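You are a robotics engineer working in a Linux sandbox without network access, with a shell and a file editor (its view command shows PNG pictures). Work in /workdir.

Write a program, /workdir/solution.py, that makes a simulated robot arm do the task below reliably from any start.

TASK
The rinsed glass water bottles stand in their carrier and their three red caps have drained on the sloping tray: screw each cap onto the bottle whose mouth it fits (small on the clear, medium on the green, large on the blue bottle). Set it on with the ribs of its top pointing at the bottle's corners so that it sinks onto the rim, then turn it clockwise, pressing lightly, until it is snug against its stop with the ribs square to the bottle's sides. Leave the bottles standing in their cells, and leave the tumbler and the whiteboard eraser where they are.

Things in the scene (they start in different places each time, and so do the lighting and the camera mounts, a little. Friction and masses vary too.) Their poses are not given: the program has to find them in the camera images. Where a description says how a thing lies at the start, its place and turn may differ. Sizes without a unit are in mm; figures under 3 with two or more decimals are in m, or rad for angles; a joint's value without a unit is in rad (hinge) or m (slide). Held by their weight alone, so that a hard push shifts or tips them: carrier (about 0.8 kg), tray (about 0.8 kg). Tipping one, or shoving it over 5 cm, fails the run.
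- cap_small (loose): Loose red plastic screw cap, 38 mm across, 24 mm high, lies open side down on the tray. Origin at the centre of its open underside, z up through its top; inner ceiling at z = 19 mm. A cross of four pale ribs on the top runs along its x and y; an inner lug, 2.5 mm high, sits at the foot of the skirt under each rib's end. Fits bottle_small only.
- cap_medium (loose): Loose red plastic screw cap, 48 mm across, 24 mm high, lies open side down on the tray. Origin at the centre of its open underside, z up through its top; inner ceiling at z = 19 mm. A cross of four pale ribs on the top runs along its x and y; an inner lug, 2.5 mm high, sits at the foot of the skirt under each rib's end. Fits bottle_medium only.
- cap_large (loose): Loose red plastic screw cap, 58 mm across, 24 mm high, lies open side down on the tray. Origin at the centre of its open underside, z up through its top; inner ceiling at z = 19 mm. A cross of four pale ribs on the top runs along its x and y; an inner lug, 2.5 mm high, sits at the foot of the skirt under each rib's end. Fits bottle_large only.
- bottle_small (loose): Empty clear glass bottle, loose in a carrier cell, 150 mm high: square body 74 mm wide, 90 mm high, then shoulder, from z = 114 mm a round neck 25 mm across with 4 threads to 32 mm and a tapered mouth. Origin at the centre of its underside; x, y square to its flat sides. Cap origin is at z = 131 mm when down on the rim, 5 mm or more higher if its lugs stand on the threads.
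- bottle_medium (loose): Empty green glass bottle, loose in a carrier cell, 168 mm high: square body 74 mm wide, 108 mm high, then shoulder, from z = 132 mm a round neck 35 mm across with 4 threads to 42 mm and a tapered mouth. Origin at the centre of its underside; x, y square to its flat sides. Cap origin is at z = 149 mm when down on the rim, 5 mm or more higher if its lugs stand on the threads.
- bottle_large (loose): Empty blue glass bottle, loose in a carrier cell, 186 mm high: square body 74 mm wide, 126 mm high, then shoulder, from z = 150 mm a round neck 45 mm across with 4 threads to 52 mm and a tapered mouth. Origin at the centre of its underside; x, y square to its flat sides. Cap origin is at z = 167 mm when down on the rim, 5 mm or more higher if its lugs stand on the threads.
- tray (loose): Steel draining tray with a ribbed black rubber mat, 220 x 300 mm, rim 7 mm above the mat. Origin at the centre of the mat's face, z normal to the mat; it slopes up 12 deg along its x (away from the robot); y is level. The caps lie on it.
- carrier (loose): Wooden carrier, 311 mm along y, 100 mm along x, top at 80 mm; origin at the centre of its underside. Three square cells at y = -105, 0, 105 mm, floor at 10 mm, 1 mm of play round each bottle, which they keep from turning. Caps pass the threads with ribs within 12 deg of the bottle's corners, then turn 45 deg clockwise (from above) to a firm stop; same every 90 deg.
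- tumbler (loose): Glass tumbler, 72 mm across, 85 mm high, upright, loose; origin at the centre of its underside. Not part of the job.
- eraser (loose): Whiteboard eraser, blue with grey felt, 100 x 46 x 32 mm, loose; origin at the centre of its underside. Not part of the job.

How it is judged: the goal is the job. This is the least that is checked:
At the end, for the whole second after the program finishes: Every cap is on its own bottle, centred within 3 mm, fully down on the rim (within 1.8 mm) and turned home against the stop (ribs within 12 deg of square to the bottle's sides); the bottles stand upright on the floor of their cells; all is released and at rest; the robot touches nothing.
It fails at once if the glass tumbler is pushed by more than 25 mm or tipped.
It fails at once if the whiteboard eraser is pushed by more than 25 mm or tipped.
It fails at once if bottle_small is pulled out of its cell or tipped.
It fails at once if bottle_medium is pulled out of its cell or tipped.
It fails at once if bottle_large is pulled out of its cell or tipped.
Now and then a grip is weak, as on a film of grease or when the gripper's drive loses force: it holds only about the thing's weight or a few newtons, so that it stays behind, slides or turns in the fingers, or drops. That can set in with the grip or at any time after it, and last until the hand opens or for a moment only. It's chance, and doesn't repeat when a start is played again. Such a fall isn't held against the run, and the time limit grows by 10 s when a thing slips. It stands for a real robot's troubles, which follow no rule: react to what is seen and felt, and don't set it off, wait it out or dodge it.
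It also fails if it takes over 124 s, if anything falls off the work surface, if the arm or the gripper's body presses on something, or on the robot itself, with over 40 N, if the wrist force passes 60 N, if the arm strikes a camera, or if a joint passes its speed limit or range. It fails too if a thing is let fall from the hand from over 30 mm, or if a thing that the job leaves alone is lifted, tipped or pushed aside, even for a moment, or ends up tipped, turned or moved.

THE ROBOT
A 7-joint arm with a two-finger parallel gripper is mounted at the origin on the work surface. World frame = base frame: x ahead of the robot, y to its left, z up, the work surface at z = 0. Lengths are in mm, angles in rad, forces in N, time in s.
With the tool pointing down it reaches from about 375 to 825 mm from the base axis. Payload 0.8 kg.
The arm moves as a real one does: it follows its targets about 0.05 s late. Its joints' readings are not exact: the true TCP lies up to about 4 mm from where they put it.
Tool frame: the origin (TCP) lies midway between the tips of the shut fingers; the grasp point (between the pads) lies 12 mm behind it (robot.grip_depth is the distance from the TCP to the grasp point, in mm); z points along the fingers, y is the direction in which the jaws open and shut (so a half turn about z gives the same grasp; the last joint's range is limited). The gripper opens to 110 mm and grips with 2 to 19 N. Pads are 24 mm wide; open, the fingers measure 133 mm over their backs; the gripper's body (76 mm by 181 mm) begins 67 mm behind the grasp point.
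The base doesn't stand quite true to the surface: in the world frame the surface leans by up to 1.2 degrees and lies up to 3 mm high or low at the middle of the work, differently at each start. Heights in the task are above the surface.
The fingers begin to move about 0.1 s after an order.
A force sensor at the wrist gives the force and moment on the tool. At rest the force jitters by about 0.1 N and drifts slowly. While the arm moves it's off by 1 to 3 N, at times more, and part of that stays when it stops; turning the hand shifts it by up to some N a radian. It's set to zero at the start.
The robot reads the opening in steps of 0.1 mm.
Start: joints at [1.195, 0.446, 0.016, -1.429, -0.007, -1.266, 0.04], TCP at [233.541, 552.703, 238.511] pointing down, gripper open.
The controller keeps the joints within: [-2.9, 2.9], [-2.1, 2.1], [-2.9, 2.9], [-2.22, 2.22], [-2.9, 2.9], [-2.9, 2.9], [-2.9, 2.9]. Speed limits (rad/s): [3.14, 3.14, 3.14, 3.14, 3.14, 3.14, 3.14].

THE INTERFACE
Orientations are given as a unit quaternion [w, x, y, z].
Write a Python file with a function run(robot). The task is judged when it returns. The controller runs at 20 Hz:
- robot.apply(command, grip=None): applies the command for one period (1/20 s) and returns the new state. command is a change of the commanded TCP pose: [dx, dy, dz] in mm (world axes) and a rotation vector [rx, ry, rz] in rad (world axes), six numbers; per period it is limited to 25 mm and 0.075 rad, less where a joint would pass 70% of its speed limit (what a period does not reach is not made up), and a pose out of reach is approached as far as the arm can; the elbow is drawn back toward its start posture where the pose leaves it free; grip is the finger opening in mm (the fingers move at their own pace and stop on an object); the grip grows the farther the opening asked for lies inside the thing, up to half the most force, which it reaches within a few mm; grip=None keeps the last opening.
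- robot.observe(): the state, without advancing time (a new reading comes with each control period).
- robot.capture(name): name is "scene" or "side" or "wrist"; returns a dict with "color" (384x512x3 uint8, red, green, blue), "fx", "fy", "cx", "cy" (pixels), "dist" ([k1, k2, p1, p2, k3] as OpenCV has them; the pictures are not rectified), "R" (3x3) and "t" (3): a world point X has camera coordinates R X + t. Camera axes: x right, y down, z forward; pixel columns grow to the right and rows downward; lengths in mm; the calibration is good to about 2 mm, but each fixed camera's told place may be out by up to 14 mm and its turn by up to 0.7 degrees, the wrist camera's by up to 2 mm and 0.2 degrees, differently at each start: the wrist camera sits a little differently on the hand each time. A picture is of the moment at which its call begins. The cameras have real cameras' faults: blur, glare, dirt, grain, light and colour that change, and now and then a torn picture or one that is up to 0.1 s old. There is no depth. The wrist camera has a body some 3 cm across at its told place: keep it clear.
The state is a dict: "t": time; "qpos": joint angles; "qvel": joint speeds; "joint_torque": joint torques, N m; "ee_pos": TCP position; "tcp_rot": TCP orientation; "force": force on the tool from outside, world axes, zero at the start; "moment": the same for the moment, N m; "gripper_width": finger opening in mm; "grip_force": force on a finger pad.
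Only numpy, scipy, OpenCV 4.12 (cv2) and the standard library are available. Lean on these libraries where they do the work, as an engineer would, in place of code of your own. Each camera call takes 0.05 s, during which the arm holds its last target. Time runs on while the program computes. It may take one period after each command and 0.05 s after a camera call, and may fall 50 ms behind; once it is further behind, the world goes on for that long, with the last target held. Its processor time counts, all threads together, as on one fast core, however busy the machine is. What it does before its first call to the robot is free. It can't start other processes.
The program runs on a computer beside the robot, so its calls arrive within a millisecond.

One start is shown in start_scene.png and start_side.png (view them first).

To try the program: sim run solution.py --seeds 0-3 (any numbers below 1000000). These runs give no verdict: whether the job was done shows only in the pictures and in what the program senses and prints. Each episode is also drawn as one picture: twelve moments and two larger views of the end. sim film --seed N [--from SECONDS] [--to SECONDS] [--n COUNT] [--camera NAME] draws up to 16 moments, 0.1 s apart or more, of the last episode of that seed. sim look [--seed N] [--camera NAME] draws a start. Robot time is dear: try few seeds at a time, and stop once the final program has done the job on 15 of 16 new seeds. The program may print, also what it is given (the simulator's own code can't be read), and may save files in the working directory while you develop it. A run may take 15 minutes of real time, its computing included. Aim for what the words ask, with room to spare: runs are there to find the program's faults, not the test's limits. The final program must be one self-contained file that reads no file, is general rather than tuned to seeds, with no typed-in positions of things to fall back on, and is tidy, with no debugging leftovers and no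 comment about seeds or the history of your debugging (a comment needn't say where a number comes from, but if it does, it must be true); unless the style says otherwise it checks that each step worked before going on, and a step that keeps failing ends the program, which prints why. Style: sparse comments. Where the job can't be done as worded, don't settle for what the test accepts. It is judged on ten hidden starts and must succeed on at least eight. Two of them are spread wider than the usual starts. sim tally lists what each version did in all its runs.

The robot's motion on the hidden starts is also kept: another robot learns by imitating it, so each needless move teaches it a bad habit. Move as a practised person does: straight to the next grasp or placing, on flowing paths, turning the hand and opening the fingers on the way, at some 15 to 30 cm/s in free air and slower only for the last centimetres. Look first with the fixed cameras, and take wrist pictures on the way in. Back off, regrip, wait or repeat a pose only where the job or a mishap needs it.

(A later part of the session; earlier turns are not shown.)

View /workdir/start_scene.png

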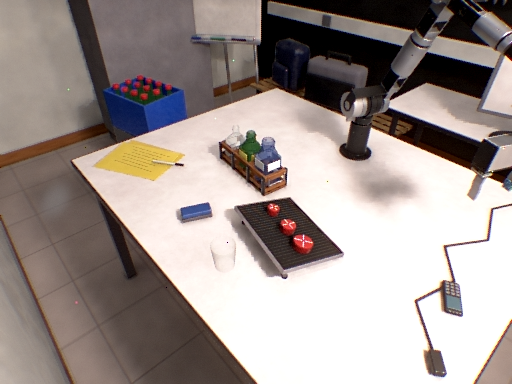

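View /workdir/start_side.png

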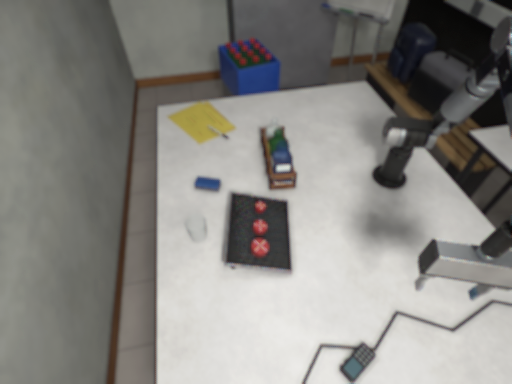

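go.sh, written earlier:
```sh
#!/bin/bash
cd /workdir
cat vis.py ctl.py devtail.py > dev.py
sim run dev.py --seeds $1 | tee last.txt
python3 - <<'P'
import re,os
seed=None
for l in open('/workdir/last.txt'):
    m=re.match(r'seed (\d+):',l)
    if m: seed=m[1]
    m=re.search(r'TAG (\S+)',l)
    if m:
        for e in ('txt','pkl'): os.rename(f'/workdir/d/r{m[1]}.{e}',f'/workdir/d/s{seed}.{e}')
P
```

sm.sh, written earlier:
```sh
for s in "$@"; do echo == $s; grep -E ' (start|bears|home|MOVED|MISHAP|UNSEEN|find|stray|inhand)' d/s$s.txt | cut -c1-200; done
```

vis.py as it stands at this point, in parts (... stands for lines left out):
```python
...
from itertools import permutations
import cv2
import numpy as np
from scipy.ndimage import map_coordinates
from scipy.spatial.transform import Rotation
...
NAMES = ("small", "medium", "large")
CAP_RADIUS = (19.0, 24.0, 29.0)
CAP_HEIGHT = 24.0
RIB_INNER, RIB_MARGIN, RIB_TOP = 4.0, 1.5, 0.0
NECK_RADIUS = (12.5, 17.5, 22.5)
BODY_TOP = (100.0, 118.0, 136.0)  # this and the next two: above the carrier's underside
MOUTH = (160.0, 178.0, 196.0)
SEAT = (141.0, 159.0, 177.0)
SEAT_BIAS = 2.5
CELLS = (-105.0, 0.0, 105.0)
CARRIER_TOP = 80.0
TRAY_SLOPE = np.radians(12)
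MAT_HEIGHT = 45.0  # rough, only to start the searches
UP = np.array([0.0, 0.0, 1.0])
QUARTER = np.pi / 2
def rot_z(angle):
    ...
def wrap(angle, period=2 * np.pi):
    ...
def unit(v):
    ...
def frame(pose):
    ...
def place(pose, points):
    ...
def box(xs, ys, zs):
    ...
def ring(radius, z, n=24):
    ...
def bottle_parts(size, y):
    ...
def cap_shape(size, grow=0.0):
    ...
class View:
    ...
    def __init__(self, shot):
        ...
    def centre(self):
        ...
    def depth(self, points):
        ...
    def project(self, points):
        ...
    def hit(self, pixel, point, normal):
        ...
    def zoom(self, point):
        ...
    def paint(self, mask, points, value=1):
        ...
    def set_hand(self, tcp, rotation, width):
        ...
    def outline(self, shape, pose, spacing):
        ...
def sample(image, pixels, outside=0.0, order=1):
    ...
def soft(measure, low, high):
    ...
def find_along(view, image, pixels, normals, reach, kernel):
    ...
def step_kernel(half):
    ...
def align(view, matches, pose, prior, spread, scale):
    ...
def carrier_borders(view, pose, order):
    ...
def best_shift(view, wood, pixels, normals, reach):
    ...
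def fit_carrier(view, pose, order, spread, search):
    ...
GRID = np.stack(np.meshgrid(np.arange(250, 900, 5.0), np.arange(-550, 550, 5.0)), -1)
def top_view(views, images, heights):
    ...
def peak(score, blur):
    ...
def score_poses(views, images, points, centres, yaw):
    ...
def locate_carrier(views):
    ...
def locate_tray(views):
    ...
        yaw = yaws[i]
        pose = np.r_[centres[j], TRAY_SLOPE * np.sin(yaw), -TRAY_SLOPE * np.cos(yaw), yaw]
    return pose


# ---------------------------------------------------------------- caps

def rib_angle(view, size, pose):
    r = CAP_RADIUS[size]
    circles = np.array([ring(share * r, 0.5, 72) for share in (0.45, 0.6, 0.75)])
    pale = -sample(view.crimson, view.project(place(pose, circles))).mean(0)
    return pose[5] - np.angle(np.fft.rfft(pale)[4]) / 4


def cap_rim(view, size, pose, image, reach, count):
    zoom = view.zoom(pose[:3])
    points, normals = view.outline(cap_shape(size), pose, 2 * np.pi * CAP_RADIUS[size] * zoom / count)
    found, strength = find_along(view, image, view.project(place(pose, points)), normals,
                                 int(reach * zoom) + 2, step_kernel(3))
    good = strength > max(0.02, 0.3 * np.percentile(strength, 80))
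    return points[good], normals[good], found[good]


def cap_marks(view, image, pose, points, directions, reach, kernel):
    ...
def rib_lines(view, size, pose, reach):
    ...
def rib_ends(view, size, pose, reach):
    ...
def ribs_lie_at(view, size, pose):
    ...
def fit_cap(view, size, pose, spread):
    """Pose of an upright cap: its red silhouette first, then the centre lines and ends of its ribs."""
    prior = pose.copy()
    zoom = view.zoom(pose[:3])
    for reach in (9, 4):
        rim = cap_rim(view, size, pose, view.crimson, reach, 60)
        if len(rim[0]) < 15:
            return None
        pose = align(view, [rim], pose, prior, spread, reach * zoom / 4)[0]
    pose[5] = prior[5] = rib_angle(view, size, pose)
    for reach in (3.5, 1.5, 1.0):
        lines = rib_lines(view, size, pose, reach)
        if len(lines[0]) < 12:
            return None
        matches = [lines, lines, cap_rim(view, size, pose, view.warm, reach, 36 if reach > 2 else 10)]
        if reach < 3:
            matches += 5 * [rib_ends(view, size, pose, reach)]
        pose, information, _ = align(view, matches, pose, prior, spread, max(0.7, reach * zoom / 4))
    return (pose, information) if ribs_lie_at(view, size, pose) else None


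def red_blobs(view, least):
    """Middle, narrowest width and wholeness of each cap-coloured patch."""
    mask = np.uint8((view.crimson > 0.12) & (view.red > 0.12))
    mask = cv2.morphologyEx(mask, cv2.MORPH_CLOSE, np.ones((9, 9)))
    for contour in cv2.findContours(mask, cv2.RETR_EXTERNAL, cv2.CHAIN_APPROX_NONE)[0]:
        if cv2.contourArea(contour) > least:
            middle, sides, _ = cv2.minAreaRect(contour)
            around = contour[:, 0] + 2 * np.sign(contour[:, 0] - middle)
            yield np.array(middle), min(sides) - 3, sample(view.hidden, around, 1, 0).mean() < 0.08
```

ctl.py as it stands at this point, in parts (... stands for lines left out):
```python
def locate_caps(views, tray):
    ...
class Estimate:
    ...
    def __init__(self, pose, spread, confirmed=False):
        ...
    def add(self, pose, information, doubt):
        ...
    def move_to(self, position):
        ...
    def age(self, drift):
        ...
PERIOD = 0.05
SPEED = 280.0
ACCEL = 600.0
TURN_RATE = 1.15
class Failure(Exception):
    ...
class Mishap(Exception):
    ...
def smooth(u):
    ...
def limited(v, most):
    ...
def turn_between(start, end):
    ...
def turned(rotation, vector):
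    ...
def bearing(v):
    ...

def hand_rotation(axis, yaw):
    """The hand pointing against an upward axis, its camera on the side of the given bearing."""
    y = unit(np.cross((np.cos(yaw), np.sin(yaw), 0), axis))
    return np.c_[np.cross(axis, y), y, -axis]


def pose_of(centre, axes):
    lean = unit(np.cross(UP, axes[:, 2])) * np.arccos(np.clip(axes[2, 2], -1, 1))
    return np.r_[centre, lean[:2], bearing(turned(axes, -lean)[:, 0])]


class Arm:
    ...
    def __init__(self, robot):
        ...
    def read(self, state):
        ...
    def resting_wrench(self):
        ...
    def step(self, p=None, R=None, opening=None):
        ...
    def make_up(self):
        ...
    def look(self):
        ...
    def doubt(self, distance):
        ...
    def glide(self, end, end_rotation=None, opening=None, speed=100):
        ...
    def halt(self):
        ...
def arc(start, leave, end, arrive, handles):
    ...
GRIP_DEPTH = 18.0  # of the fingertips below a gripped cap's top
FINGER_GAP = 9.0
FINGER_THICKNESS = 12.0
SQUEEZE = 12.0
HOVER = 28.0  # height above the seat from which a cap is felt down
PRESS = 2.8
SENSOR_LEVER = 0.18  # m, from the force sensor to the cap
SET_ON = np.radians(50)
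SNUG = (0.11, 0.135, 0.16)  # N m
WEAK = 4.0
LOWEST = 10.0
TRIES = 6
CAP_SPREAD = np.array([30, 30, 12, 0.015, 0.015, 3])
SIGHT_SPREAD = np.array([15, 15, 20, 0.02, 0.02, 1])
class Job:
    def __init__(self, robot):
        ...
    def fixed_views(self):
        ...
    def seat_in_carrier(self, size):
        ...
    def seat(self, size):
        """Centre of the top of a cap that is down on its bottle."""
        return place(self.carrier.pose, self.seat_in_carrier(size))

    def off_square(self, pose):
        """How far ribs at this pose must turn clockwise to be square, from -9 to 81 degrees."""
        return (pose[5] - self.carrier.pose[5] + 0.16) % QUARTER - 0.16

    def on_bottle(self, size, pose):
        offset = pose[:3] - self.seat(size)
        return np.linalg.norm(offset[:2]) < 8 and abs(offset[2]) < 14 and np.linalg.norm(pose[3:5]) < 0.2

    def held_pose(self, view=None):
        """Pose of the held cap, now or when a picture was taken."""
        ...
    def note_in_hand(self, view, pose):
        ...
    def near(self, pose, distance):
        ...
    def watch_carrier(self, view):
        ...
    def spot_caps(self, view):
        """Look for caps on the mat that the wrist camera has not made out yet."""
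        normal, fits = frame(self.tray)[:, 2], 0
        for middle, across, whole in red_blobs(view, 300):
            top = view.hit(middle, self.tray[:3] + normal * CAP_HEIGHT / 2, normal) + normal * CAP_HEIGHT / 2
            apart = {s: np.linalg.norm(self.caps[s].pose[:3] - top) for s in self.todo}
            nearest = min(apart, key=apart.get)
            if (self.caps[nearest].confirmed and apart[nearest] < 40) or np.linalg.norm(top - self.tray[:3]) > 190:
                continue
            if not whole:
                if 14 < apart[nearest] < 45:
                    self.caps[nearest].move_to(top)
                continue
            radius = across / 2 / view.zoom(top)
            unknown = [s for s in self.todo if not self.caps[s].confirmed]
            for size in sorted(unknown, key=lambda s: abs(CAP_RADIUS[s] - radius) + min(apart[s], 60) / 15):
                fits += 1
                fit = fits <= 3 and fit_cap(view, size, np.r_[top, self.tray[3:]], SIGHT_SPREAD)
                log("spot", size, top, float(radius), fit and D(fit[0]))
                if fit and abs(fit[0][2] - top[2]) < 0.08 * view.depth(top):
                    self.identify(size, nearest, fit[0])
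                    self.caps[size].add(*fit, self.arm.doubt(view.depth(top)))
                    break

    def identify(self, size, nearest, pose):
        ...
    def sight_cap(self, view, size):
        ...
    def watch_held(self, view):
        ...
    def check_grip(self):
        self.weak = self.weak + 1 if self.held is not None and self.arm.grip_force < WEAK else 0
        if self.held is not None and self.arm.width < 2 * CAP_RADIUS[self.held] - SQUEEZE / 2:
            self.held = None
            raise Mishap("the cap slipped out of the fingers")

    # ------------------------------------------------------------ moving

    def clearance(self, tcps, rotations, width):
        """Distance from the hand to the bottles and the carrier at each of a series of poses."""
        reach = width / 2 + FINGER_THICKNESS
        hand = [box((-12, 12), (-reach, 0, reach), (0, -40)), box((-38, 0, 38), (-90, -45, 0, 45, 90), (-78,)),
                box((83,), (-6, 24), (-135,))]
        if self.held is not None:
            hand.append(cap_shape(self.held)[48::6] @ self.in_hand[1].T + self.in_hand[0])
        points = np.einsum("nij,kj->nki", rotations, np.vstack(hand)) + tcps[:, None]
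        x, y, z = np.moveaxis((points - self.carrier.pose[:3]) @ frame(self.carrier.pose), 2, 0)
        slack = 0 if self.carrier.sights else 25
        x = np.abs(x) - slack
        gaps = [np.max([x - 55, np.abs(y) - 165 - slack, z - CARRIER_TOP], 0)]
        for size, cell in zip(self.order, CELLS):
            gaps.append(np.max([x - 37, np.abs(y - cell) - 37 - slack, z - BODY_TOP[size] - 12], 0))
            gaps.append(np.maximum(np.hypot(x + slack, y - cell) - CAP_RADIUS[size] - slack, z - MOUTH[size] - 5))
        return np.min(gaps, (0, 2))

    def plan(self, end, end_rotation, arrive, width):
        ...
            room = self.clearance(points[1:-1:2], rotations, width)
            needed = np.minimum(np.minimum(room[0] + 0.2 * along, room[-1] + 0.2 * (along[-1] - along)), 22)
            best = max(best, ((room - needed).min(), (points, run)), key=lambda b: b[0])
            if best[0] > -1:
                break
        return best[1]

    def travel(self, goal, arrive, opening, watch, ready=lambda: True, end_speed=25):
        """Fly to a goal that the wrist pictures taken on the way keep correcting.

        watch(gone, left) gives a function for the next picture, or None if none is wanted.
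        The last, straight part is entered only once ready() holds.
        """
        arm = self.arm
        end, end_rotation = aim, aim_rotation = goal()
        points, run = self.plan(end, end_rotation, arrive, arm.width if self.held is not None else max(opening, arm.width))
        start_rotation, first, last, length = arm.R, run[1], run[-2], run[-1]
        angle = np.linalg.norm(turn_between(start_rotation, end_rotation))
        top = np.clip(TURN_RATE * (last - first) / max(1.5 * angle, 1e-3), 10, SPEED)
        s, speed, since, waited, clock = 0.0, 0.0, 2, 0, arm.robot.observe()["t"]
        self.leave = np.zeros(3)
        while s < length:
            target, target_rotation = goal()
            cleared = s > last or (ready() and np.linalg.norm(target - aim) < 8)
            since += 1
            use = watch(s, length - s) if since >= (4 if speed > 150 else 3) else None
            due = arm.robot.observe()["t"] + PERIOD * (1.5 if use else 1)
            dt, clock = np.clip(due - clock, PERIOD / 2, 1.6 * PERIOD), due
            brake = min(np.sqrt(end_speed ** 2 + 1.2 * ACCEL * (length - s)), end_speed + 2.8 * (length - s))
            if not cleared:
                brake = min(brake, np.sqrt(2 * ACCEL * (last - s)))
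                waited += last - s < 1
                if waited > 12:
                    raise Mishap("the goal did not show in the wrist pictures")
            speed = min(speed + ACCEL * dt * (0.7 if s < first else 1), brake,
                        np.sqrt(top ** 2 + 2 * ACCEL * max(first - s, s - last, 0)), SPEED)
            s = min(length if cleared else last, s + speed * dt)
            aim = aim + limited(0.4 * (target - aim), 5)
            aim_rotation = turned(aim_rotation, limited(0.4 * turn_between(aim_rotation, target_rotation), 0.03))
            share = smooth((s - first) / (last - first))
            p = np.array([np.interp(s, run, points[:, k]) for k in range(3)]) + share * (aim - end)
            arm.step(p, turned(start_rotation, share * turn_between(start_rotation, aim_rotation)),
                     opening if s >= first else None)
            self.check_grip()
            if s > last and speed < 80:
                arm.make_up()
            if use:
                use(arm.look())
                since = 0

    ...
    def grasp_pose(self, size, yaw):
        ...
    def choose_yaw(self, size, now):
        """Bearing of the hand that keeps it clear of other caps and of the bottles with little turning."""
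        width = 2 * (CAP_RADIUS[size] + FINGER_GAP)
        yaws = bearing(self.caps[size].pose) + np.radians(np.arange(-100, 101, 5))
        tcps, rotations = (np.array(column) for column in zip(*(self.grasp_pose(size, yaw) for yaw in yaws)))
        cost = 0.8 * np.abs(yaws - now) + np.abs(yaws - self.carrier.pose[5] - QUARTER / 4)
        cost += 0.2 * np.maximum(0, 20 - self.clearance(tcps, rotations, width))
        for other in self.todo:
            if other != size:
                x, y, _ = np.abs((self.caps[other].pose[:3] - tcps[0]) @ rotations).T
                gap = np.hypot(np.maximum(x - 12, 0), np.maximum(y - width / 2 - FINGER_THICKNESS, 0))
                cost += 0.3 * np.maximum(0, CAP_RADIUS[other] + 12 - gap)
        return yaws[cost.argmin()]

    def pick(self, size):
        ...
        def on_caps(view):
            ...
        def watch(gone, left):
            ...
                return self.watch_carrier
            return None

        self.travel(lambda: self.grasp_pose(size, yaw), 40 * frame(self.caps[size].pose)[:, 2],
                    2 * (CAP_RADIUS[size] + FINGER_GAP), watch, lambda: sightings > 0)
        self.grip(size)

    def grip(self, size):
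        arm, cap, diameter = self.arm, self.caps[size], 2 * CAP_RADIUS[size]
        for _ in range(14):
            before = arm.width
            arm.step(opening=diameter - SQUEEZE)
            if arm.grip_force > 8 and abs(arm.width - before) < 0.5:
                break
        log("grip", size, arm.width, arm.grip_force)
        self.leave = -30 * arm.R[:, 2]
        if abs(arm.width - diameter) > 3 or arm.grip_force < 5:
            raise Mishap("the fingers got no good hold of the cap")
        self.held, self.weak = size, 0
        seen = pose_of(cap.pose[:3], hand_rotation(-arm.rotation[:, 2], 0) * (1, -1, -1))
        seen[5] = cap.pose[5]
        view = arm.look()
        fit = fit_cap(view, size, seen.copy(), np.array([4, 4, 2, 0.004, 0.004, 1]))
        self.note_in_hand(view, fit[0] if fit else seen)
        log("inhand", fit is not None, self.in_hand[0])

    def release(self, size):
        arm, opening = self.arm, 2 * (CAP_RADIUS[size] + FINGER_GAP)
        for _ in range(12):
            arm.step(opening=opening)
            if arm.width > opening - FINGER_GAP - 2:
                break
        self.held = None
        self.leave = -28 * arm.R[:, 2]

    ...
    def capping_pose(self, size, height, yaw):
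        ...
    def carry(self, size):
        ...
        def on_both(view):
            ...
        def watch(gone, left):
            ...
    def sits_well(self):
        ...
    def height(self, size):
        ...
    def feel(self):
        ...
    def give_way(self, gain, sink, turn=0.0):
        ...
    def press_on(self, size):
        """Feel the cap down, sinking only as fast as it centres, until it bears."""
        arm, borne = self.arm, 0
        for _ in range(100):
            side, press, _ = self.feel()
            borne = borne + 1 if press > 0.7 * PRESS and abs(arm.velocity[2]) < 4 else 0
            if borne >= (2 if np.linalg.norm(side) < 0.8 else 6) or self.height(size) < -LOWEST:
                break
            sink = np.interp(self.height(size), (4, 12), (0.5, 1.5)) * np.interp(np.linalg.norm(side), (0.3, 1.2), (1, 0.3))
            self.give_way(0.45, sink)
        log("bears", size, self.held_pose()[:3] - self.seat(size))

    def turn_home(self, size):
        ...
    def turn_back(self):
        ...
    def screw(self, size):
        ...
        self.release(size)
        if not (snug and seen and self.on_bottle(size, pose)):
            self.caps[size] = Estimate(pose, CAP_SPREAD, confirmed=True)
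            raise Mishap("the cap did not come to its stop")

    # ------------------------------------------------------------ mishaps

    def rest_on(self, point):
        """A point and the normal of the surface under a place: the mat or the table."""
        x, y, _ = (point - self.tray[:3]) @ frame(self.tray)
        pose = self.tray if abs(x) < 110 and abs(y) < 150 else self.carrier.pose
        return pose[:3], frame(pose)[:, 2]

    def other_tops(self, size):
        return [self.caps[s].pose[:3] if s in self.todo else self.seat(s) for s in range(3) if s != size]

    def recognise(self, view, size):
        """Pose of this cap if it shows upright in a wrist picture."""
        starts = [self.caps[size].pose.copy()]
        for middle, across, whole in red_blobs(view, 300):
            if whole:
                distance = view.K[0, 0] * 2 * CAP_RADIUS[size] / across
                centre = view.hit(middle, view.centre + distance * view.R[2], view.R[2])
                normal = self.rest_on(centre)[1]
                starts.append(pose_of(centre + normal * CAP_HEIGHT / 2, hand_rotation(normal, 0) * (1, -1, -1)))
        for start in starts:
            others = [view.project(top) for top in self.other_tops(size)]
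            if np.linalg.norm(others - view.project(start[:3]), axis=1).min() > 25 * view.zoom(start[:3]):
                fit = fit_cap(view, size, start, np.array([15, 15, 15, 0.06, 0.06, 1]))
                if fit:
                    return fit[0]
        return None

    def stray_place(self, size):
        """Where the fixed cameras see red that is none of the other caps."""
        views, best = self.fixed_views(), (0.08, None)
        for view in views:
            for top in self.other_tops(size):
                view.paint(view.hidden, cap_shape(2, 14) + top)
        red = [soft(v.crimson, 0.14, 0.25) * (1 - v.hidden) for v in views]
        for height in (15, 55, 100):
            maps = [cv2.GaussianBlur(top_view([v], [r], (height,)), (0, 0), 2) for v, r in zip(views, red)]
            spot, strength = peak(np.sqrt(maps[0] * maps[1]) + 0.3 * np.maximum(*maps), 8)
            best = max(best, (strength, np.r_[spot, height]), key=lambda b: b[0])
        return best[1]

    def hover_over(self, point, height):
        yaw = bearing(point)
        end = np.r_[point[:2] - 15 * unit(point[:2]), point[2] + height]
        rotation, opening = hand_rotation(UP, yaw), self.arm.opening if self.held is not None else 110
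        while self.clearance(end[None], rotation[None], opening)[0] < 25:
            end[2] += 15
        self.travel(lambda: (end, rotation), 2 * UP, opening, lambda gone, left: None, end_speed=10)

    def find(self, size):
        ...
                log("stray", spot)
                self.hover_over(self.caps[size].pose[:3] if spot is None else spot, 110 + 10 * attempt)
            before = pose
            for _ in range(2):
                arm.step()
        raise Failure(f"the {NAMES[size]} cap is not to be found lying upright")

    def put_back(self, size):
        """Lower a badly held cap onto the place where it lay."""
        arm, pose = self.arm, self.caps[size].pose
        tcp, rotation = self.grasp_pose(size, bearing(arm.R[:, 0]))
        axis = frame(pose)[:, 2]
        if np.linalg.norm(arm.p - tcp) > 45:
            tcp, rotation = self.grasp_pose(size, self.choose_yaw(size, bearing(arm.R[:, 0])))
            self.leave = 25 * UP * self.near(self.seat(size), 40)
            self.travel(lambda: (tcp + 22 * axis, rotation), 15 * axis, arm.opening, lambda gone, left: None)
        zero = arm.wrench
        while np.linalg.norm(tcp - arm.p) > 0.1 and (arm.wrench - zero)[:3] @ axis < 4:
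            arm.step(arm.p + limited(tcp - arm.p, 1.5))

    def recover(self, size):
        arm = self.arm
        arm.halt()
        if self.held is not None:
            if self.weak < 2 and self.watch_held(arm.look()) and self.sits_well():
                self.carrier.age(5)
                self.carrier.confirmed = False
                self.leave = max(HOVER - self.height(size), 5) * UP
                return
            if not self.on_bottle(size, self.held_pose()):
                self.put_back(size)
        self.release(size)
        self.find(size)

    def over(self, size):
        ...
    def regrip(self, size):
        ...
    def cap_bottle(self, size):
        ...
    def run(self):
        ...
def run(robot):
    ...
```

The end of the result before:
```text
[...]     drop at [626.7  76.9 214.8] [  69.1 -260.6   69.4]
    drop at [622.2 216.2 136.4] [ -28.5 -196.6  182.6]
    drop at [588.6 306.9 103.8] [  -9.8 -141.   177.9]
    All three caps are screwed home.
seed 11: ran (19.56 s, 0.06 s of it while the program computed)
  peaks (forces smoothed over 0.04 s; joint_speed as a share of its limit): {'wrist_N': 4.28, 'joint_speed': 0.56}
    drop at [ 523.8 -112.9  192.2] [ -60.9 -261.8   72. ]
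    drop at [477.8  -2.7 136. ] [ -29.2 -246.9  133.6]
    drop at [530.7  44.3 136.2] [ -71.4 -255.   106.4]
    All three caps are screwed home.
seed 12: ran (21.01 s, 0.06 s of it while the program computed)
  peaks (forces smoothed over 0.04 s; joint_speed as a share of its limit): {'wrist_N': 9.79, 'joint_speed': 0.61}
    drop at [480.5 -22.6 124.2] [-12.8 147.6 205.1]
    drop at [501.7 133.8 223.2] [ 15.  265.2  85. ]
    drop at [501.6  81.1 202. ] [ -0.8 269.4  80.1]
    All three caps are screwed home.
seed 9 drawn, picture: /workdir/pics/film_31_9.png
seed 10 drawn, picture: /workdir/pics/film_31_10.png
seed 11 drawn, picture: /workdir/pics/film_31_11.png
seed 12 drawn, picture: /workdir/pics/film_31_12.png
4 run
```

```bash
cd /workdir; python3 - <<'E'
import pickle,cv2,numpy as np
rows=[]
for k in (9,10,11,12):
    steps,pics=pickle.load(open(f'd/s{k}.pkl','rb'))
    sc=[c['color'] for n,s,c in pics if n=='scene'][1:4]
    rows.append(np.hstack([cv2.resize(i[100:320,150:450,::-1],None,fx=2.2,fy=2.2,interpolation=cv2.INTER_CUBIC) for i in sc]))
cv2.imwrite('m.png',np.vstack(rows))
E
```

View /workdir/m.png

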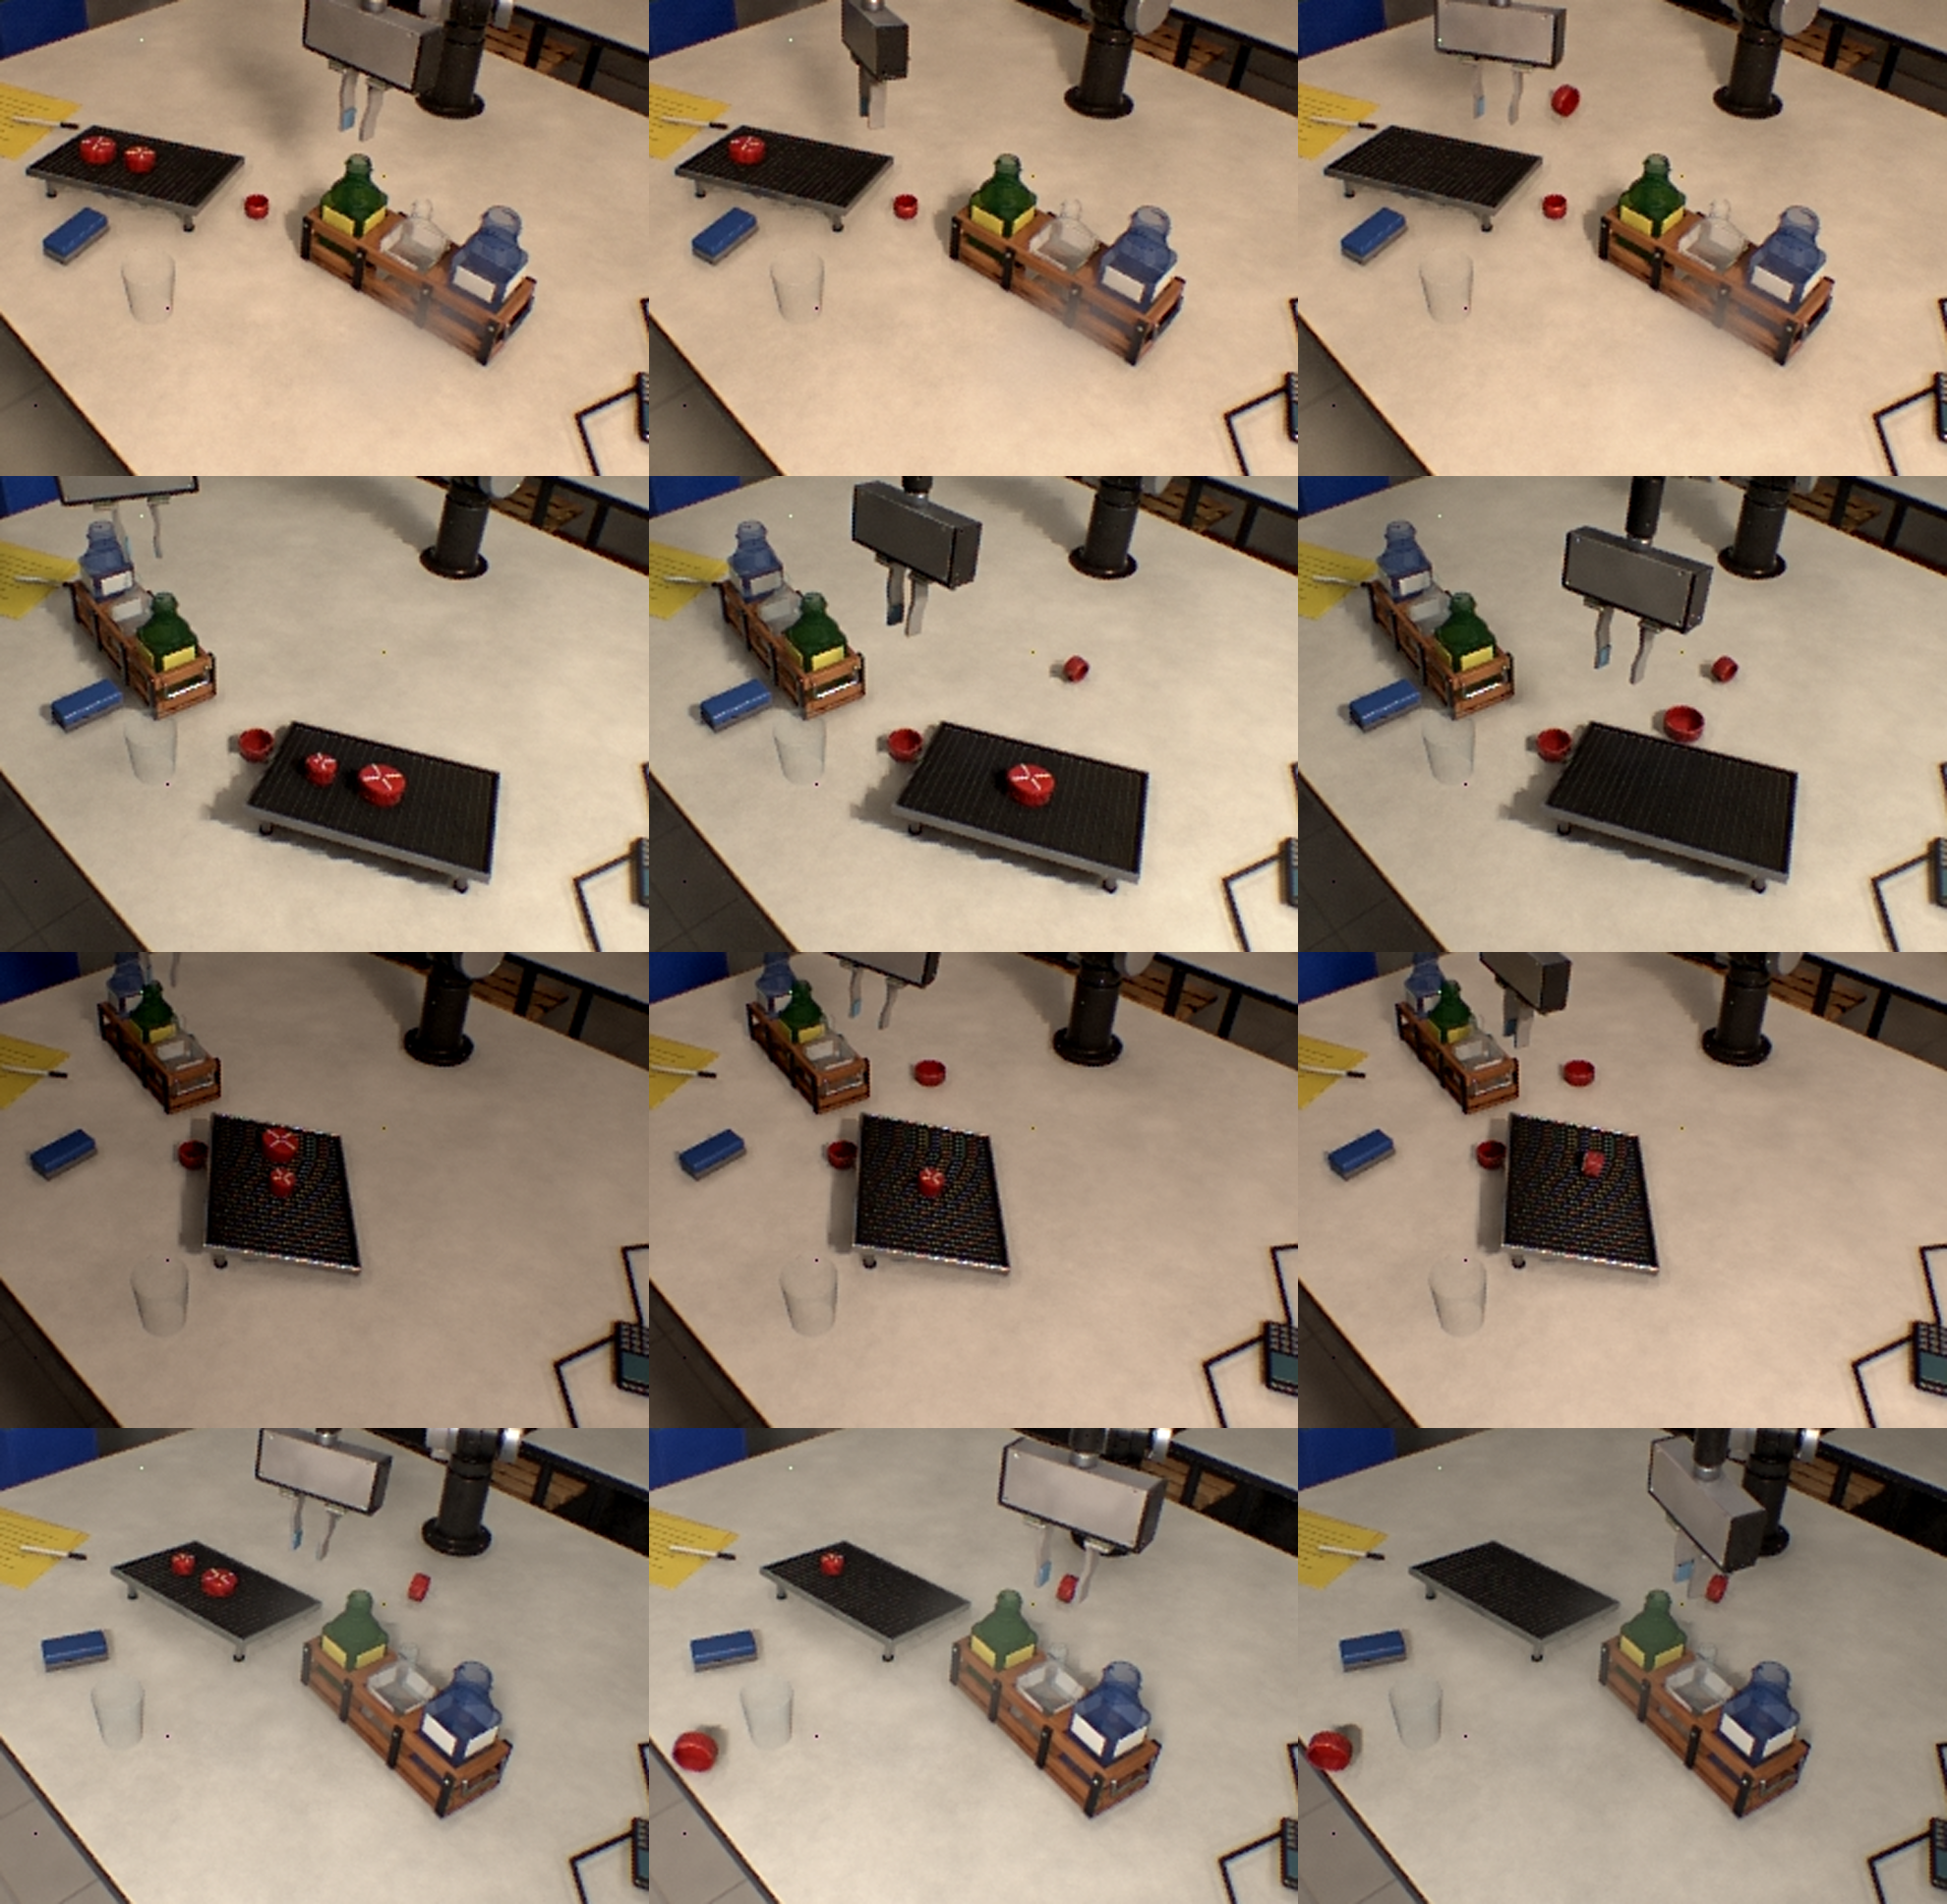

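```bash
cd /workdir; python3 - <<'E'
s=open('vis.py').read()
def sub(a,b,new):
    global s
    i=s.index(a);j=s.index(b,i) if b else len(s);s=s[:i]+new+s[j:]
def rep(a,b):
    global s
    assert a in s,a
    s=s.replace(a,b)
sub("def rib_angle(","def cap_rim",'''def rib_cross(view, size, pose):
    """The fourfold pattern round a cap's top: its size says how clear the ribs are, its phase their yaw."""
    circles = np.array([ring(share * CAP_RADIUS[size], 0, 72) for share in (0.45, 0.6, 0.75)])
    pale = -sample(view.crimson, view.project(place(pose, circles))).mean(0)
    return np.fft.rfft(pale)[4] / 36


''')
rep("rib_angle(view, size, pose)","pose[5] - np.angle(rib_cross(view, size, pose)) / 4")
sub("def red_blobs",None,'''def red_blobs(view):
    """Each cap-coloured patch: its hull, middle and narrowest width, and whether it shows whole."""
    mask = np.uint8((view.crimson > 0.12) & (view.red > 0.12))
    mask = cv2.morphologyEx(mask, cv2.MORPH_CLOSE, np.ones((9, 9)))
    for contour in cv2.findContours(mask, cv2.RETR_EXTERNAL, cv2.CHAIN_APPROX_NONE)[0]:
        if cv2.contourArea(contour) > 300:
            middle, sides, _ = cv2.minAreaRect(contour)
            around = contour[:, 0] + 2 * np.sign(contour[:, 0] - middle)
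            whole = sample(view.hidden, around, 1, 0).mean() < 0.08
            yield cv2.convexHull(np.float32(contour)), np.array(middle), min(sides) - 3, whole


def cap_pose(centre, up):
    return pose_of(centre + up * CAP_HEIGHT / 2, Rotation.align_vectors([up], [UP])[0].as_matrix())


def fit_fallen(view, size, hull, middle, ground, normal):
    """How well a patch matches a cap lying on its back or side, its centre and its axis."""
    level = [unit(np.cross(normal, way)) for way in ring(1, 0, 72)[:36]]
    best = (0, None, None)
    for up, height in [(-normal, CAP_HEIGHT / 2)] + [(way, CAP_RADIUS[size]) for way in level]:
        aim = middle
        for _ in range(2):
            centre = view.hit(aim, ground + height * normal, normal)
            shape = cv2.convexHull(np.float32(view.project(place(cap_pose(centre, up), cap_shape(size)))))
            aim = aim + middle - cv2.minAreaRect(shape)[0]
        shared = cv2.intersectConvexConvex(shape, hull)[0]
        overlap = shared / (cv2.contourArea(shape) + cv2.contourArea(hull) - shared)
        best = max(best, (overlap, centre, up), key=lambda b: b[0])
    return best
''')
open('vis.py','w').write(s)

s=open('ctl.py').read()
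rep("for middle, across, whole in red_blobs(view, 300):\n            top =","for _, middle, across, whole in red_blobs(view):\n            top =")
rep("def clearance(self, tcps, rotations, width):","def clearance(self, tcps, rotations, width, tray=True):")
rep("to the bottles and the carrier at each","to the bottles, carrier and tray at each")
rep("box((83,), (-6, 24), (-135,))]","box((83,), (-6, 24), (-135,)), ring(45, -160, 6), ring(45, -240, 6)]")
rep("""        return np.min(gaps, (0, 2))""","""        if tray:
            x, y, z = np.moveaxis((points - self.tray[:3]) @ frame(self.tray), 2, 0)
            gaps.append(np.max([np.abs(x) - 114, np.abs(y) - 154, z - 7], 0))
        return np.min(gaps, (0, 2))""")
rep("20 - self.clearance(tcps, rotations, width))","20 - self.clearance(tcps, rotations, width, not self.on_tray(tcps[0])))")
rep("""    def on_bottle(self""","""    def on_tray(self, point):
        x, y, _ = (point - self.tray[:3]) @ frame(self.tray)
        return abs(x) < 110 and abs(y) < 150

    def on_bottle(self""")
sub("    def grip(self, size):","    def release",'''    def close_on(self, size):
        arm, diameter = self.arm, 2 * CAP_RADIUS[size]
        for _ in range(14):
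            before = arm.width
            arm.step(opening=diameter - SQUEEZE)
            if arm.grip_force > 8 and abs(arm.width - before) < 0.5:
                break
        log("grip", size, arm.width, arm.grip_force)
        self.leave = -30 * arm.R[:, 2]
        if abs(arm.width - diameter) > 3 or arm.grip_force < WEAK:
            raise Mishap("the fingers got no good hold of the cap")
        self.held, self.weak = size, 0

    def grip(self, size):
        self.close_on(size)
        view, pose = self.arm.look(), self.caps[size].pose
        seen = np.r_[pose[:3], pose_of(pose[:3], view.hand * (1, -1, -1))[3:5], pose[5]]
        fit = fit_cap(view, size, seen.copy(), np.array([4, 4, 2, 0.004, 0.004, 1]))
        self.note_in_hand(view, fit[0] if fit else seen)
        log("inhand", fit is not None, self.in_hand[0])

''')
rep("""        arm, borne = self.arm, 0
""","""        arm, borne, yielding = self.arm, 0, 0
""")
rep("""            if borne >= (2 if np.linalg.norm(side) < 0.8 else 6) or self.height(size) < -LOWEST:""","""            centred = np.linalg.norm(side) < 0.8
            yielding = yielding + 1 if centred and press > 1.2 else 0  # the cap creeps up in a weak grip
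            if borne >= (2 if centred else 6) or yielding > 10 or self.height(size) < -LOWEST:""")
sub("    def rest_on(self","    def other_tops","""    def ground_under(self, point):
        \"\"\"A point and the normal of the surface under a place: the mat or the table.\"\"\"
        pose = self.tray if self.on_tray(point) else self.carrier.pose
        return pose[:3], frame(pose)[:, 2]

""")
sub("    def recognise(self","    def stray_place",'''    def recognise(self, view, size):
        """Centre and axis of this cap in a wrist picture; an upright one also gets a new estimate."""
        others = view.project(np.array(self.other_tops(size)))
        starts, fallen = [self.caps[size].pose.copy()], [(0.8, None, None)]
        for hull, middle, across, whole in red_blobs(view):
            if whole and np.linalg.norm(others - middle, axis=1).min() > across / 2:
                distance = view.K[0, 0] * 2 * CAP_RADIUS[size] / across
                centre = view.hit(middle, view.centre + distance * view.R[2], view.R[2])
                starts.append(cap_pose(centre, self.ground_under(centre)[1]))
                ground = self.ground_under(view.hit(middle, self.tray[:3] + 15 * UP, frame(self.tray)[:, 2]))
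                fallen.append(fit_fallen(view, size, hull, middle, *ground))
        for start in starts:
            fit = fit_cap(view, size, start, np.array([15, 15, 15, 0.06, 0.06, 1]))
            if fit:
                ground, normal = self.ground_under(fit[0][:3])
                if self.on_bottle(size, fit[0]) or abs((fit[0][:3] - ground) @ normal - CAP_HEIGHT) < 18:
                    self.caps[size] = Estimate(fit[0], CAP_SPREAD, confirmed=True)
                    up = frame(fit[0])[:, 2]
                    return fit[0][:3] - up * CAP_HEIGHT / 2, up
        log("fallen", *fallen[1:])
        _, centre, up = max(fallen, key=lambda f: f[0])
        return None if centre is None else (centre, up)

''')
sub("    def hover_over(self","    def put_back",'''    def hover_over(self, point, yaw, ahead):
        """Bring the open hand above a place to look at it."""
        rotation = hand_rotation(UP, yaw)
        end = point + 105 * UP + ahead * rotation[:, 0]
        end[:2] = unit(end[:2]) * np.clip(np.linalg.norm(end[:2]), *REACH)
        while self.clearance(end[None], rotation[None], WIDE_OPEN)[0] < 25:
            end[2] += 15
        self.travel(lambda: (end, rotation), 2 * UP, WIDE_OPEN, end_speed=10)

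    def search(self, size):
        """Centre and axis of a cap that is not where it should be, once it lies still."""
        arm, before = self.arm, None
        for attempt in range(12):
            found = self.recognise(arm.look(), size)
            log("find", found)
            if found and before and np.linalg.norm(found[0] - before[0]) < 3:
                return found
            if not found and not before and attempt % 3 == 1:
                spot = self.stray_place(size)
                log("stray", spot)
                spot = np.r_[arm.p[:2], 10 * attempt] if spot is None else spot
                self.hover_over(spot, bearing(spot), -20)
            before = found
            for _ in range(2):
                arm.step()
        raise Failure(f"the {NAMES[size]} cap has fallen and is not to be found")

    def top_end(self, size, centre, axis):
        """For a cap on its side: look at one end to tell which way its top faces."""
        axis = axis * np.sign(axis[:2] @ centre[:2] + 1e-9)
        self.hover_over(centre, bearing(axis), 35)
        view = self.arm.look()
        centre, seen = self.recognise(view, size) or (centre, axis)
        axis = seen * np.sign(seen @ (view.centre - centre))
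        log("end", centre, axis, 1e3 * abs(rib_cross(view, size, cap_pose(centre, axis))))
        return centre, axis if abs(rib_cross(view, size, cap_pose(centre, axis))) > 0.03 else -axis

    def best_of(self, poses, width, costs, tray=True):
        """The cheapest of some hand poses, room and the wrist's reach allowing."""
        tcps, rotations = (np.array(column) for column in zip(*poses))
        room = self.clearance(tcps, rotations, width, tray)
        wrist = np.linalg.norm((tcps - WRIST_LENGTH * rotations[:, :, 2])[:, :2], axis=1)
        beyond = np.abs(wrist - np.clip(wrist, *REACH))
        best = np.argmin(costs + 0.1 * np.maximum(0, 25 - room) + 0.2 * beyond + 100 * (room < 0))
        if room[best] < 0 or beyond[best] > 15:
            raise Failure("a fallen cap lies where the hand cannot get at it")
        return poses[best]

    def turn_over(self, size, centre, up):
        """Give a fallen cap a quarter turn: from its back onto its side, or from there upright."""
        arm, normal, radial = self.arm, self.ground_under(centre)[1], bearing(centre)
        width = 2 * (CAP_RADIUS[size] + FINGER_GAP)
        if up[2] < -0.7:
            depth, ways = 2, [(yaw, -0.55) for yaw in np.arange(-1.8, 1.9, 0.2)]
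        else:
            centre, up = self.top_end(size, centre, up)
            depth, ways = 6, [(np.clip(wrap(bearing(up) - radial), -2.6, 2.6), tip) for tip in (-0.4, -0.2, 0)]
        rotations = [pitched(normal, radial + yaw, tip) for yaw, tip in ways]
        tcp, rotation = self.best_of([(centre + depth * r[:, 2], r) for r in rotations], width,
                                     np.array([0.3 * abs(abs(yaw) - QUARTER) + tip for yaw, tip in ways]),
                                     not self.on_tray(centre))
        self.travel(lambda: (tcp, rotation), -45 * rotation[:, 2], width)
        self.close_on(size)
        self.note_in_hand(arm.look(), cap_pose(centre, up))

        twist = wrap(bearing(rotation[:, 0]) - radial)
        places = [(angle, side) for angle in np.arange(-1.2, 1.25, 0.1) for side in (-QUARTER, QUARTER)
                  if abs(side + angle - twist - radial) < 2.6]
        spots = [rot_z(angle) @ (LAYING_RADIUS, 0, self.carrier.pose[2] + 45) for angle, _ in places]
        poses = [(spot - 25 * UP, pitched(UP, angle + side, LAYING_PITCH)) for spot, (angle, side) in zip(spots, places)]
        costs = [np.linalg.norm(spot - centre) / 500 + 0.3 * abs(side - twist) for spot, (_, side) in zip(spots, places)]
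        tcp, rotation = self.best_of(poses, WIDE_OPEN + 40, np.array(costs))
        self.leave = 50 * UP
        self.travel(lambda: (tcp + 25 * UP, rotation), 30 * UP, arm.opening)
        self.lower(tcp - 10 * UP)
        self.caps[size] = Estimate(np.r_[arm.tcp, 0, 0, 0], CAP_SPREAD)
        self.release(size)
        self.hover_over(arm.tcp, bearing(rotation[:, 0]), -10)

    def find(self, size):
        for _ in range(5):
            centre, up = self.search(size)
            if up[2] > 0.7:
                if not REACH[0] - 15 < np.linalg.norm(centre[:2]) < REACH[1] + 15:
                    raise Failure(f"the {NAMES[size]} cap has fallen out of reach")
                return
            self.turn_over(size, centre, up)
        raise Failure(f"the {NAMES[size]} cap could not be turned upright")

    def lower(self, tcp):
        """Go slowly to a place, or until something is in the way."""
        arm = self.arm
        zero = arm.resting_wrench()
        while np.linalg.norm(tcp - arm.p) > 0.1 and (arm.wrench - zero)[2] < 3:
            arm.step(arm.p + limited(tcp - arm.p, 1.2))

''')
sub("""        zero = arm.wrench
        while np.linalg.norm(tcp - arm.p) > 0.1 and (arm.wrench - zero)[:3]""","    def recover","        self.lower(tcp)\n\n")
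rep("15 * axis, arm.opening, lambda gone, left: None)","15 * axis, arm.opening)")
rep("opening, watch, ready=lambda: True","opening, watch=lambda gone, left: None, ready=lambda: True")
rep("def pose_of(",'''def pitched(axis, yaw, pitch):
    """As hand_rotation, with the fingers swung toward the camera's side."""
    rotation = hand_rotation(axis, yaw)
    return turned(rotation, pitch * rotation[:, 1])


def pose_of(''')
rep("TRIES = 6","TRIES = 6\nWIDE_OPEN = 110.0\nREACH = (380.0, 800.0)\nWRIST_LENGTH = 200.0\nLAYING_RADIUS, LAYING_PITCH = 490.0, 0.95")
open('ctl.py','w').write(s)
E
cat > devcfg.py <<'E'
DEV={}
_carry=Job.carry;_step=Arm.step;S={'z':None,'done':set()}
def carry(job,size):
    if not S['done']:
        S['done'].add(size);rng=np.random.default_rng(int(job.tray[1]*7+job.tray[0]+1e4)+size+SALT)
        S['z']=job.arm.time+rng.uniform(0.5,1.9)
    return _carry(job,size)
def step(arm,p=None,R=None,opening=None):
    if S['z'] and arm.time>S['z']:
        S['z']=None;print('drop at',arm.tcp,arm.velocity);keep=arm.opening;w=arm.width
        _step(arm,p,R,w+3);_step(arm,None,None,w+3);_step(arm,None,None,w+3);arm.opening=keep;S['keep']=keep;S['n']=8;return
    if S.get('n'): S['n']-=1;opening=S['keep'] if opening is None or opening<S['keep']+16 else opening
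    return _step(arm,p,R,opening)
Job.carry=carry;Arm.step=step;SALT=0
_cb=Job.cap_bottle
def cb(job,size):
    _cb(job,size);raise Failure('dev: first cap done')
Job.cap_bottle=cb
E
sed -i 's/(pull|/(fallen|end|pull|/' sm.sh
./go.sh 9-12 | grep -v -E 'TAG|printed'; sh sm.sh 9 10 11 12 | sed 's/array//g;s/np.float64//g'
```

```text
seed 9: ran (13.45 s, 0.05 s of it while the program computed)
  peaks (forces smoothed over 0.04 s; joint_speed as a share of its limit): {'wrist_N': 3.99, 'joint_speed': 0.47}
    drop at [518.2 102.9 203.7] [-63.4 259.5  82.7]
    6.0 s, small cap: the cap slipped out of the fingers
    Stopped: the small cap has fallen and is not to be found
seed 10: ran (42.98 s, 0.07 s of it while the program computed)
  peaks (forces smoothed over 0.04 s; joint_speed as a share of its limit): {'wrist_N': 6.36, 'joint_speed': 0.6}
    drop at [570.6 297.6 137.8] [  43.3 -266.4   91.8]
    4.1 s, medium cap: the cap slipped out of the fingers
    Stopped: dev: first cap done
seed 11: stopped at 34.51 s: the arm or the gripper's body pressed on something with over 40 N (arm upper2 on table_c0) (34.51 s, 0.05 s of it while the program computed)
  peaks (forces smoothed over 0.04 s; joint_speed as a share of its limit): {'wrist_N': 11.12, 'joint_speed': 0.71}
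    drop at [591.7 147.2 106.9] [ -69.9 -252.   121.7]
    4.5 s, medium cap: the cap slipped out of the fingers
seed 12: stopped at 42.82 s: the arm or the gripper's body pressed on something with over 40 N (arm upper2 on table_c0) (42.82 s, 0.05 s of it while the program computed)
  peaks (forces smoothed over 0.04 s; joint_speed as a share of its limit): {'wrist_N': 10.39, 'joint_speed': 0.71}
    drop at [482.8 -22.7 124.9] [-13.3 149.5 208.2]
    4.9 s, medium cap: the cap slipped out of the fingers
seed 9 drawn, picture: /workdir/pics/film_35_9.png
seed 10 drawn, picture: /workdir/pics/film_35_10.png
seed 11 drawn, picture: /workdir/pics/film_35_11.png
seed 12 drawn, picture: /workdir/pics/film_35_12.png
4 run
== 9
0.15 start (1, 0, 2) [483.4 297.    0.    0.    0.    8. ] [ 639.  -155.    45.     6.   -10.4   30. ] [593.8 -63.4  70.9] [ 633.8 -138.4   70.3] [ 668.8 -208.4   69.3]
4.20 inhand True [ -0.    1.  -18.8]
6.00 UNSEEN
6.05 MISHAP small cap: the cap slipped out of the fingers
6.65 fallen
6.65 find None
6.80 fallen
6.80 find None
6.90 stray [595.  -5.  15.]
9.35 fallen
9.35 find None
9.50 fallen
9.50 find None
9.65 fallen
9.65 find None
9.75 stray [595.  -5.  15.]
10.25 fallen
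10.25 find None
10.40 fallen
10.40 find None
10.55 fallen
10.55 find None
10.65 stray [595.  -5.  15.]
11.15 fallen
11.15 find None
11.30 fallen
11.30 find None
11.45 fallen
11.45 find None
11.55 stray [595.  -5.  15.]
12.05 fallen
12.05 find None
== 10
0.23 start (2, 0, 1) [ 643.4 -136.     0.     0.     0.    -8. ] [596.  333.   45.    6.  -10.4  30. ] [643.6 267.6  71.4] [568.6 407.6  72.4] [608.6 337.6  72.4]
2.92 inhand True [  0.   -1.1 -15.8]
4.12 MISHAP medium cap: the cap slipped out of the fingers
4.78 fallen (0.701316985926841, ([636.2, 246.6,  67.7]), ([-1. , -0.1, -0.2]))
4.78 find None
4.92 fallen (0.7104843354776391, ([636.4, 247. ,  67.8]), ([-0.9, -0.3, -0.2]))
4.92 find None
5.03 stray [530. 345.  55.]
7.08 fallen (0.915264943261083, ([524.9, 322.9,  43.1]), ([ 0.2,  0.1, -1. ])) (0.7729293299135589, ([631.4, 259.4,  68.2]), ([-0.9,  0.5, -0.1]))
7.08 find (([524.9, 322.9,  43.1]), ([ 0.2,  0.1, -1. ]))
7.22 fallen (0.9131241556133588, ([525.1, 322.8,  43.1]), ([ 0.2,  0.1, -1. ])) (0.7702377465411753, ([630.9, 259.5,  68.1]), ([-0.9,  0.5, -0.1]))
7.22 find (([525.1, 322.8,  43.1]), ([ 0.2,  0.1, -1. ]))
16.52 fallen (0.8764592149572407, ([271.3, 409. ,  24. ]), ([-0.9,  0.5,  0. ]))
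16.52 find (([271.3, 409. ,  24. ]), ([-0.9,  0.5,  0. ]))
16.68 fallen (0.8742554279350322, ([271.2, 409. ,  24. ]), ([-0.9,  0.5,  0. ]))
16.68 find (([271.2, 409. ,  24. ]), ([-0.9,  0.5,  0. ]))
20.23 fallen (0.9049014520108466, ([261.2, 417.5,  24. ]), ([-0.9,  0.5,  0. ]))
20.23 end [261.2 417.5  24. ] [ 0.9 -0.5 -0. ] 26.849533
30.82 find (([279.5, 401.9,  14.7]), ([-0.,  0.,  1.]))
30.98 find (([279.7, 401.9,  14.4]), ([-0.,  0.,  1.]))
35.08 inhand True [  0.9  -1.1 -18.9]
39.92 bears 1 [ 0.6 -1.1 -3.1]
41.48 home 1 True -4.13 -3.55 [ 1.8 -0.1 -3. ] [  0.9  -1.1 -18.9]
== 11
0.15 start (2, 1, 0) [ 480. -317.    0.    0.    0.  -12.] [561.  112.   45.   -7.8  -9.1 -40.5] [568.3 126.6  68.7] [623.3 186.6  69.3] [508.3  56.6  68.7]
3.45 inhand True [ -0.5   0.6 -16.3]
4.45 MISHAP medium cap: the cap slipped out of the fingers
5.10 fallen (0.9179843033850535, ([627. ,  88.6,  69.6]), ([ 0.2, -0.1, -1. ]))
5.10 find (([627. ,  88.6,  69.6]), ([ 0.2, -0.1, -1. ]))
5.25 fallen (0.9127676955517587, ([627.1,  88.8,  69.6]), ([ 0.2, -0.1, -1. ]))
5.25 find (([627.1,  88.8,  69.6]), ([ 0.2, -0.1, -1. ]))
15.50 fallen (0.7698708697203995, ([381. , 317.9,  24. ]), ([-0.5,  0.9,  0. ]))
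15.50 find None
15.65 fallen (0.7614937205407569, ([381. , 317.6,  24. ]), ([-0.5,  0.9,  0. ]))
15.65 find None
15.75 stray [405. 325.  55.]
18.15 fallen (0.8770158586007549, ([379. , 317.1,  24. ]), ([-0.6,  0.8,  0. ]))
18.15 find (([379. , 317.1,  24. ]), ([-0.6,  0.8,  0. ]))
18.30 fallen (0.874711206777413, ([378.9, 317. ,  24. ]), ([-0.6,  0.8,  0. ]))
18.30 find (([378.9, 317. ,  24. ]), ([-0.6,  0.8,  0. ]))
20.55 fallen (0.8544032072346202, ([379.7, 319.8,  24. ]), ([-0.7,  0.7,  0. ]))
20.55 end [379.7 319.8  24. ] [-0.7  0.7  0. ] 24.29712
31.55 fallen (0.9397424285464936, ([370. , 321.5,  12. ]), ([-0., -0., -1.]))
31.55 find (([370. , 321.5,  12. ]), ([-0., -0., -1.]))
31.70 fallen (0.9425101725319794, ([370.1, 321.5,  12. ]), ([-0., -0., -1.]))
31.70 find (([370.1, 321.5,  12. ]), ([-0., -0., -1.]))
== 12
0.15 start (1, 0, 2) [502.6 277.    0.    0.    0.   -8. ] [ 520.  -124.    45.     1.9  -11.9    9. ] [ 531.  -191.7   69.6] [511.  -26.7  70.9] [ 521.  -101.7   70.5]
3.90 inhand True [  0.4   0.  -15.8]
4.90 MISHAP medium cap: the cap slipped out of the fingers
5.50 fallen
5.50 find None
5.65 fallen
5.65 find None
5.75 stray [320. 100.  15.]
7.70 fallen (0.9505730034684144, ([314.3,  93.8,   9.8]), ([-0.,  0., -1.]))
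7.70 find (([314.3,  93.8,   9.8]), ([-0.,  0., -1.]))
7.85 fallen (0.9531713683635429, ([314.3,  93.8,   9.8]), ([-0.,  0., -1.]))
7.85 find (([314.3,  93.8,   9.8]), ([-0.,  0., -1.]))
16.35 fallen (0.8486426205511354, ([336. , 355.5,  22.1]), ([-0.7,  0.7,  0. ]))
16.35 find (([336. , 355.5,  22.1]), ([-0.7,  0.7,  0. ]))
16.50 fallen (0.8519050713688404, ([336.4, 355.8,  22.1]), ([-0.7,  0.7,  0. ]))
16.50 find (([336.4, 355.8,  22.1]), ([-0.7,  0.7,  0. ]))
20.05 fallen (0.8562167547119908, ([338. , 353. ,  22.1]), ([-0.8,  0.6,  0. ]))
20.05 end [338.  353.   22.1] [-0.8  0.6  0. ] 35.290512
28.25 fallen (0.9216126127646938, ([226.9, 435.3,  10.3]), ([-0.,  0., -1.]))
28.25 find (([226.9, 435.3,  10.3]), ([-0.,  0., -1.]))
28.40 fallen (0.9170981193843011, ([226.1, 433.9,  10.3]), ([-0.,  0., -1.]))
28.40 find (([226.1, 433.9,  10.3]), ([-0.,  0., -1.]))
36.55 fallen (0.798043209140165, ([222.9, 437.2,  22.3]), ([-0.9,  0.4,  0. ]))
36.55 find None
36.70 fallen (0.8031075636284364, ([222.8, 437.3,  22.3]), ([-0.9,  0.4,  0. ]))
36.70 find (([222.8, 437.3,  22.3]), ([-0.9,  0.4,  0. ]))
36.85 fallen (0.8061104000863624, ([222.5, 437.4,  22.3]), ([-0.9,  0.4,  0. ]))
36.85 find (([222.5, 437.4,  22.3]), ([-0.9,  0.4,  0. ]))
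39.85 fallen (0.8878614532829058, ([221.5, 437.7,  22.3]), ([-0.9,  0.3,  0. ]))
39.85 end [221.5 437.7  22.3] [ 0.9 -0.3 -0. ] 16.669092
```

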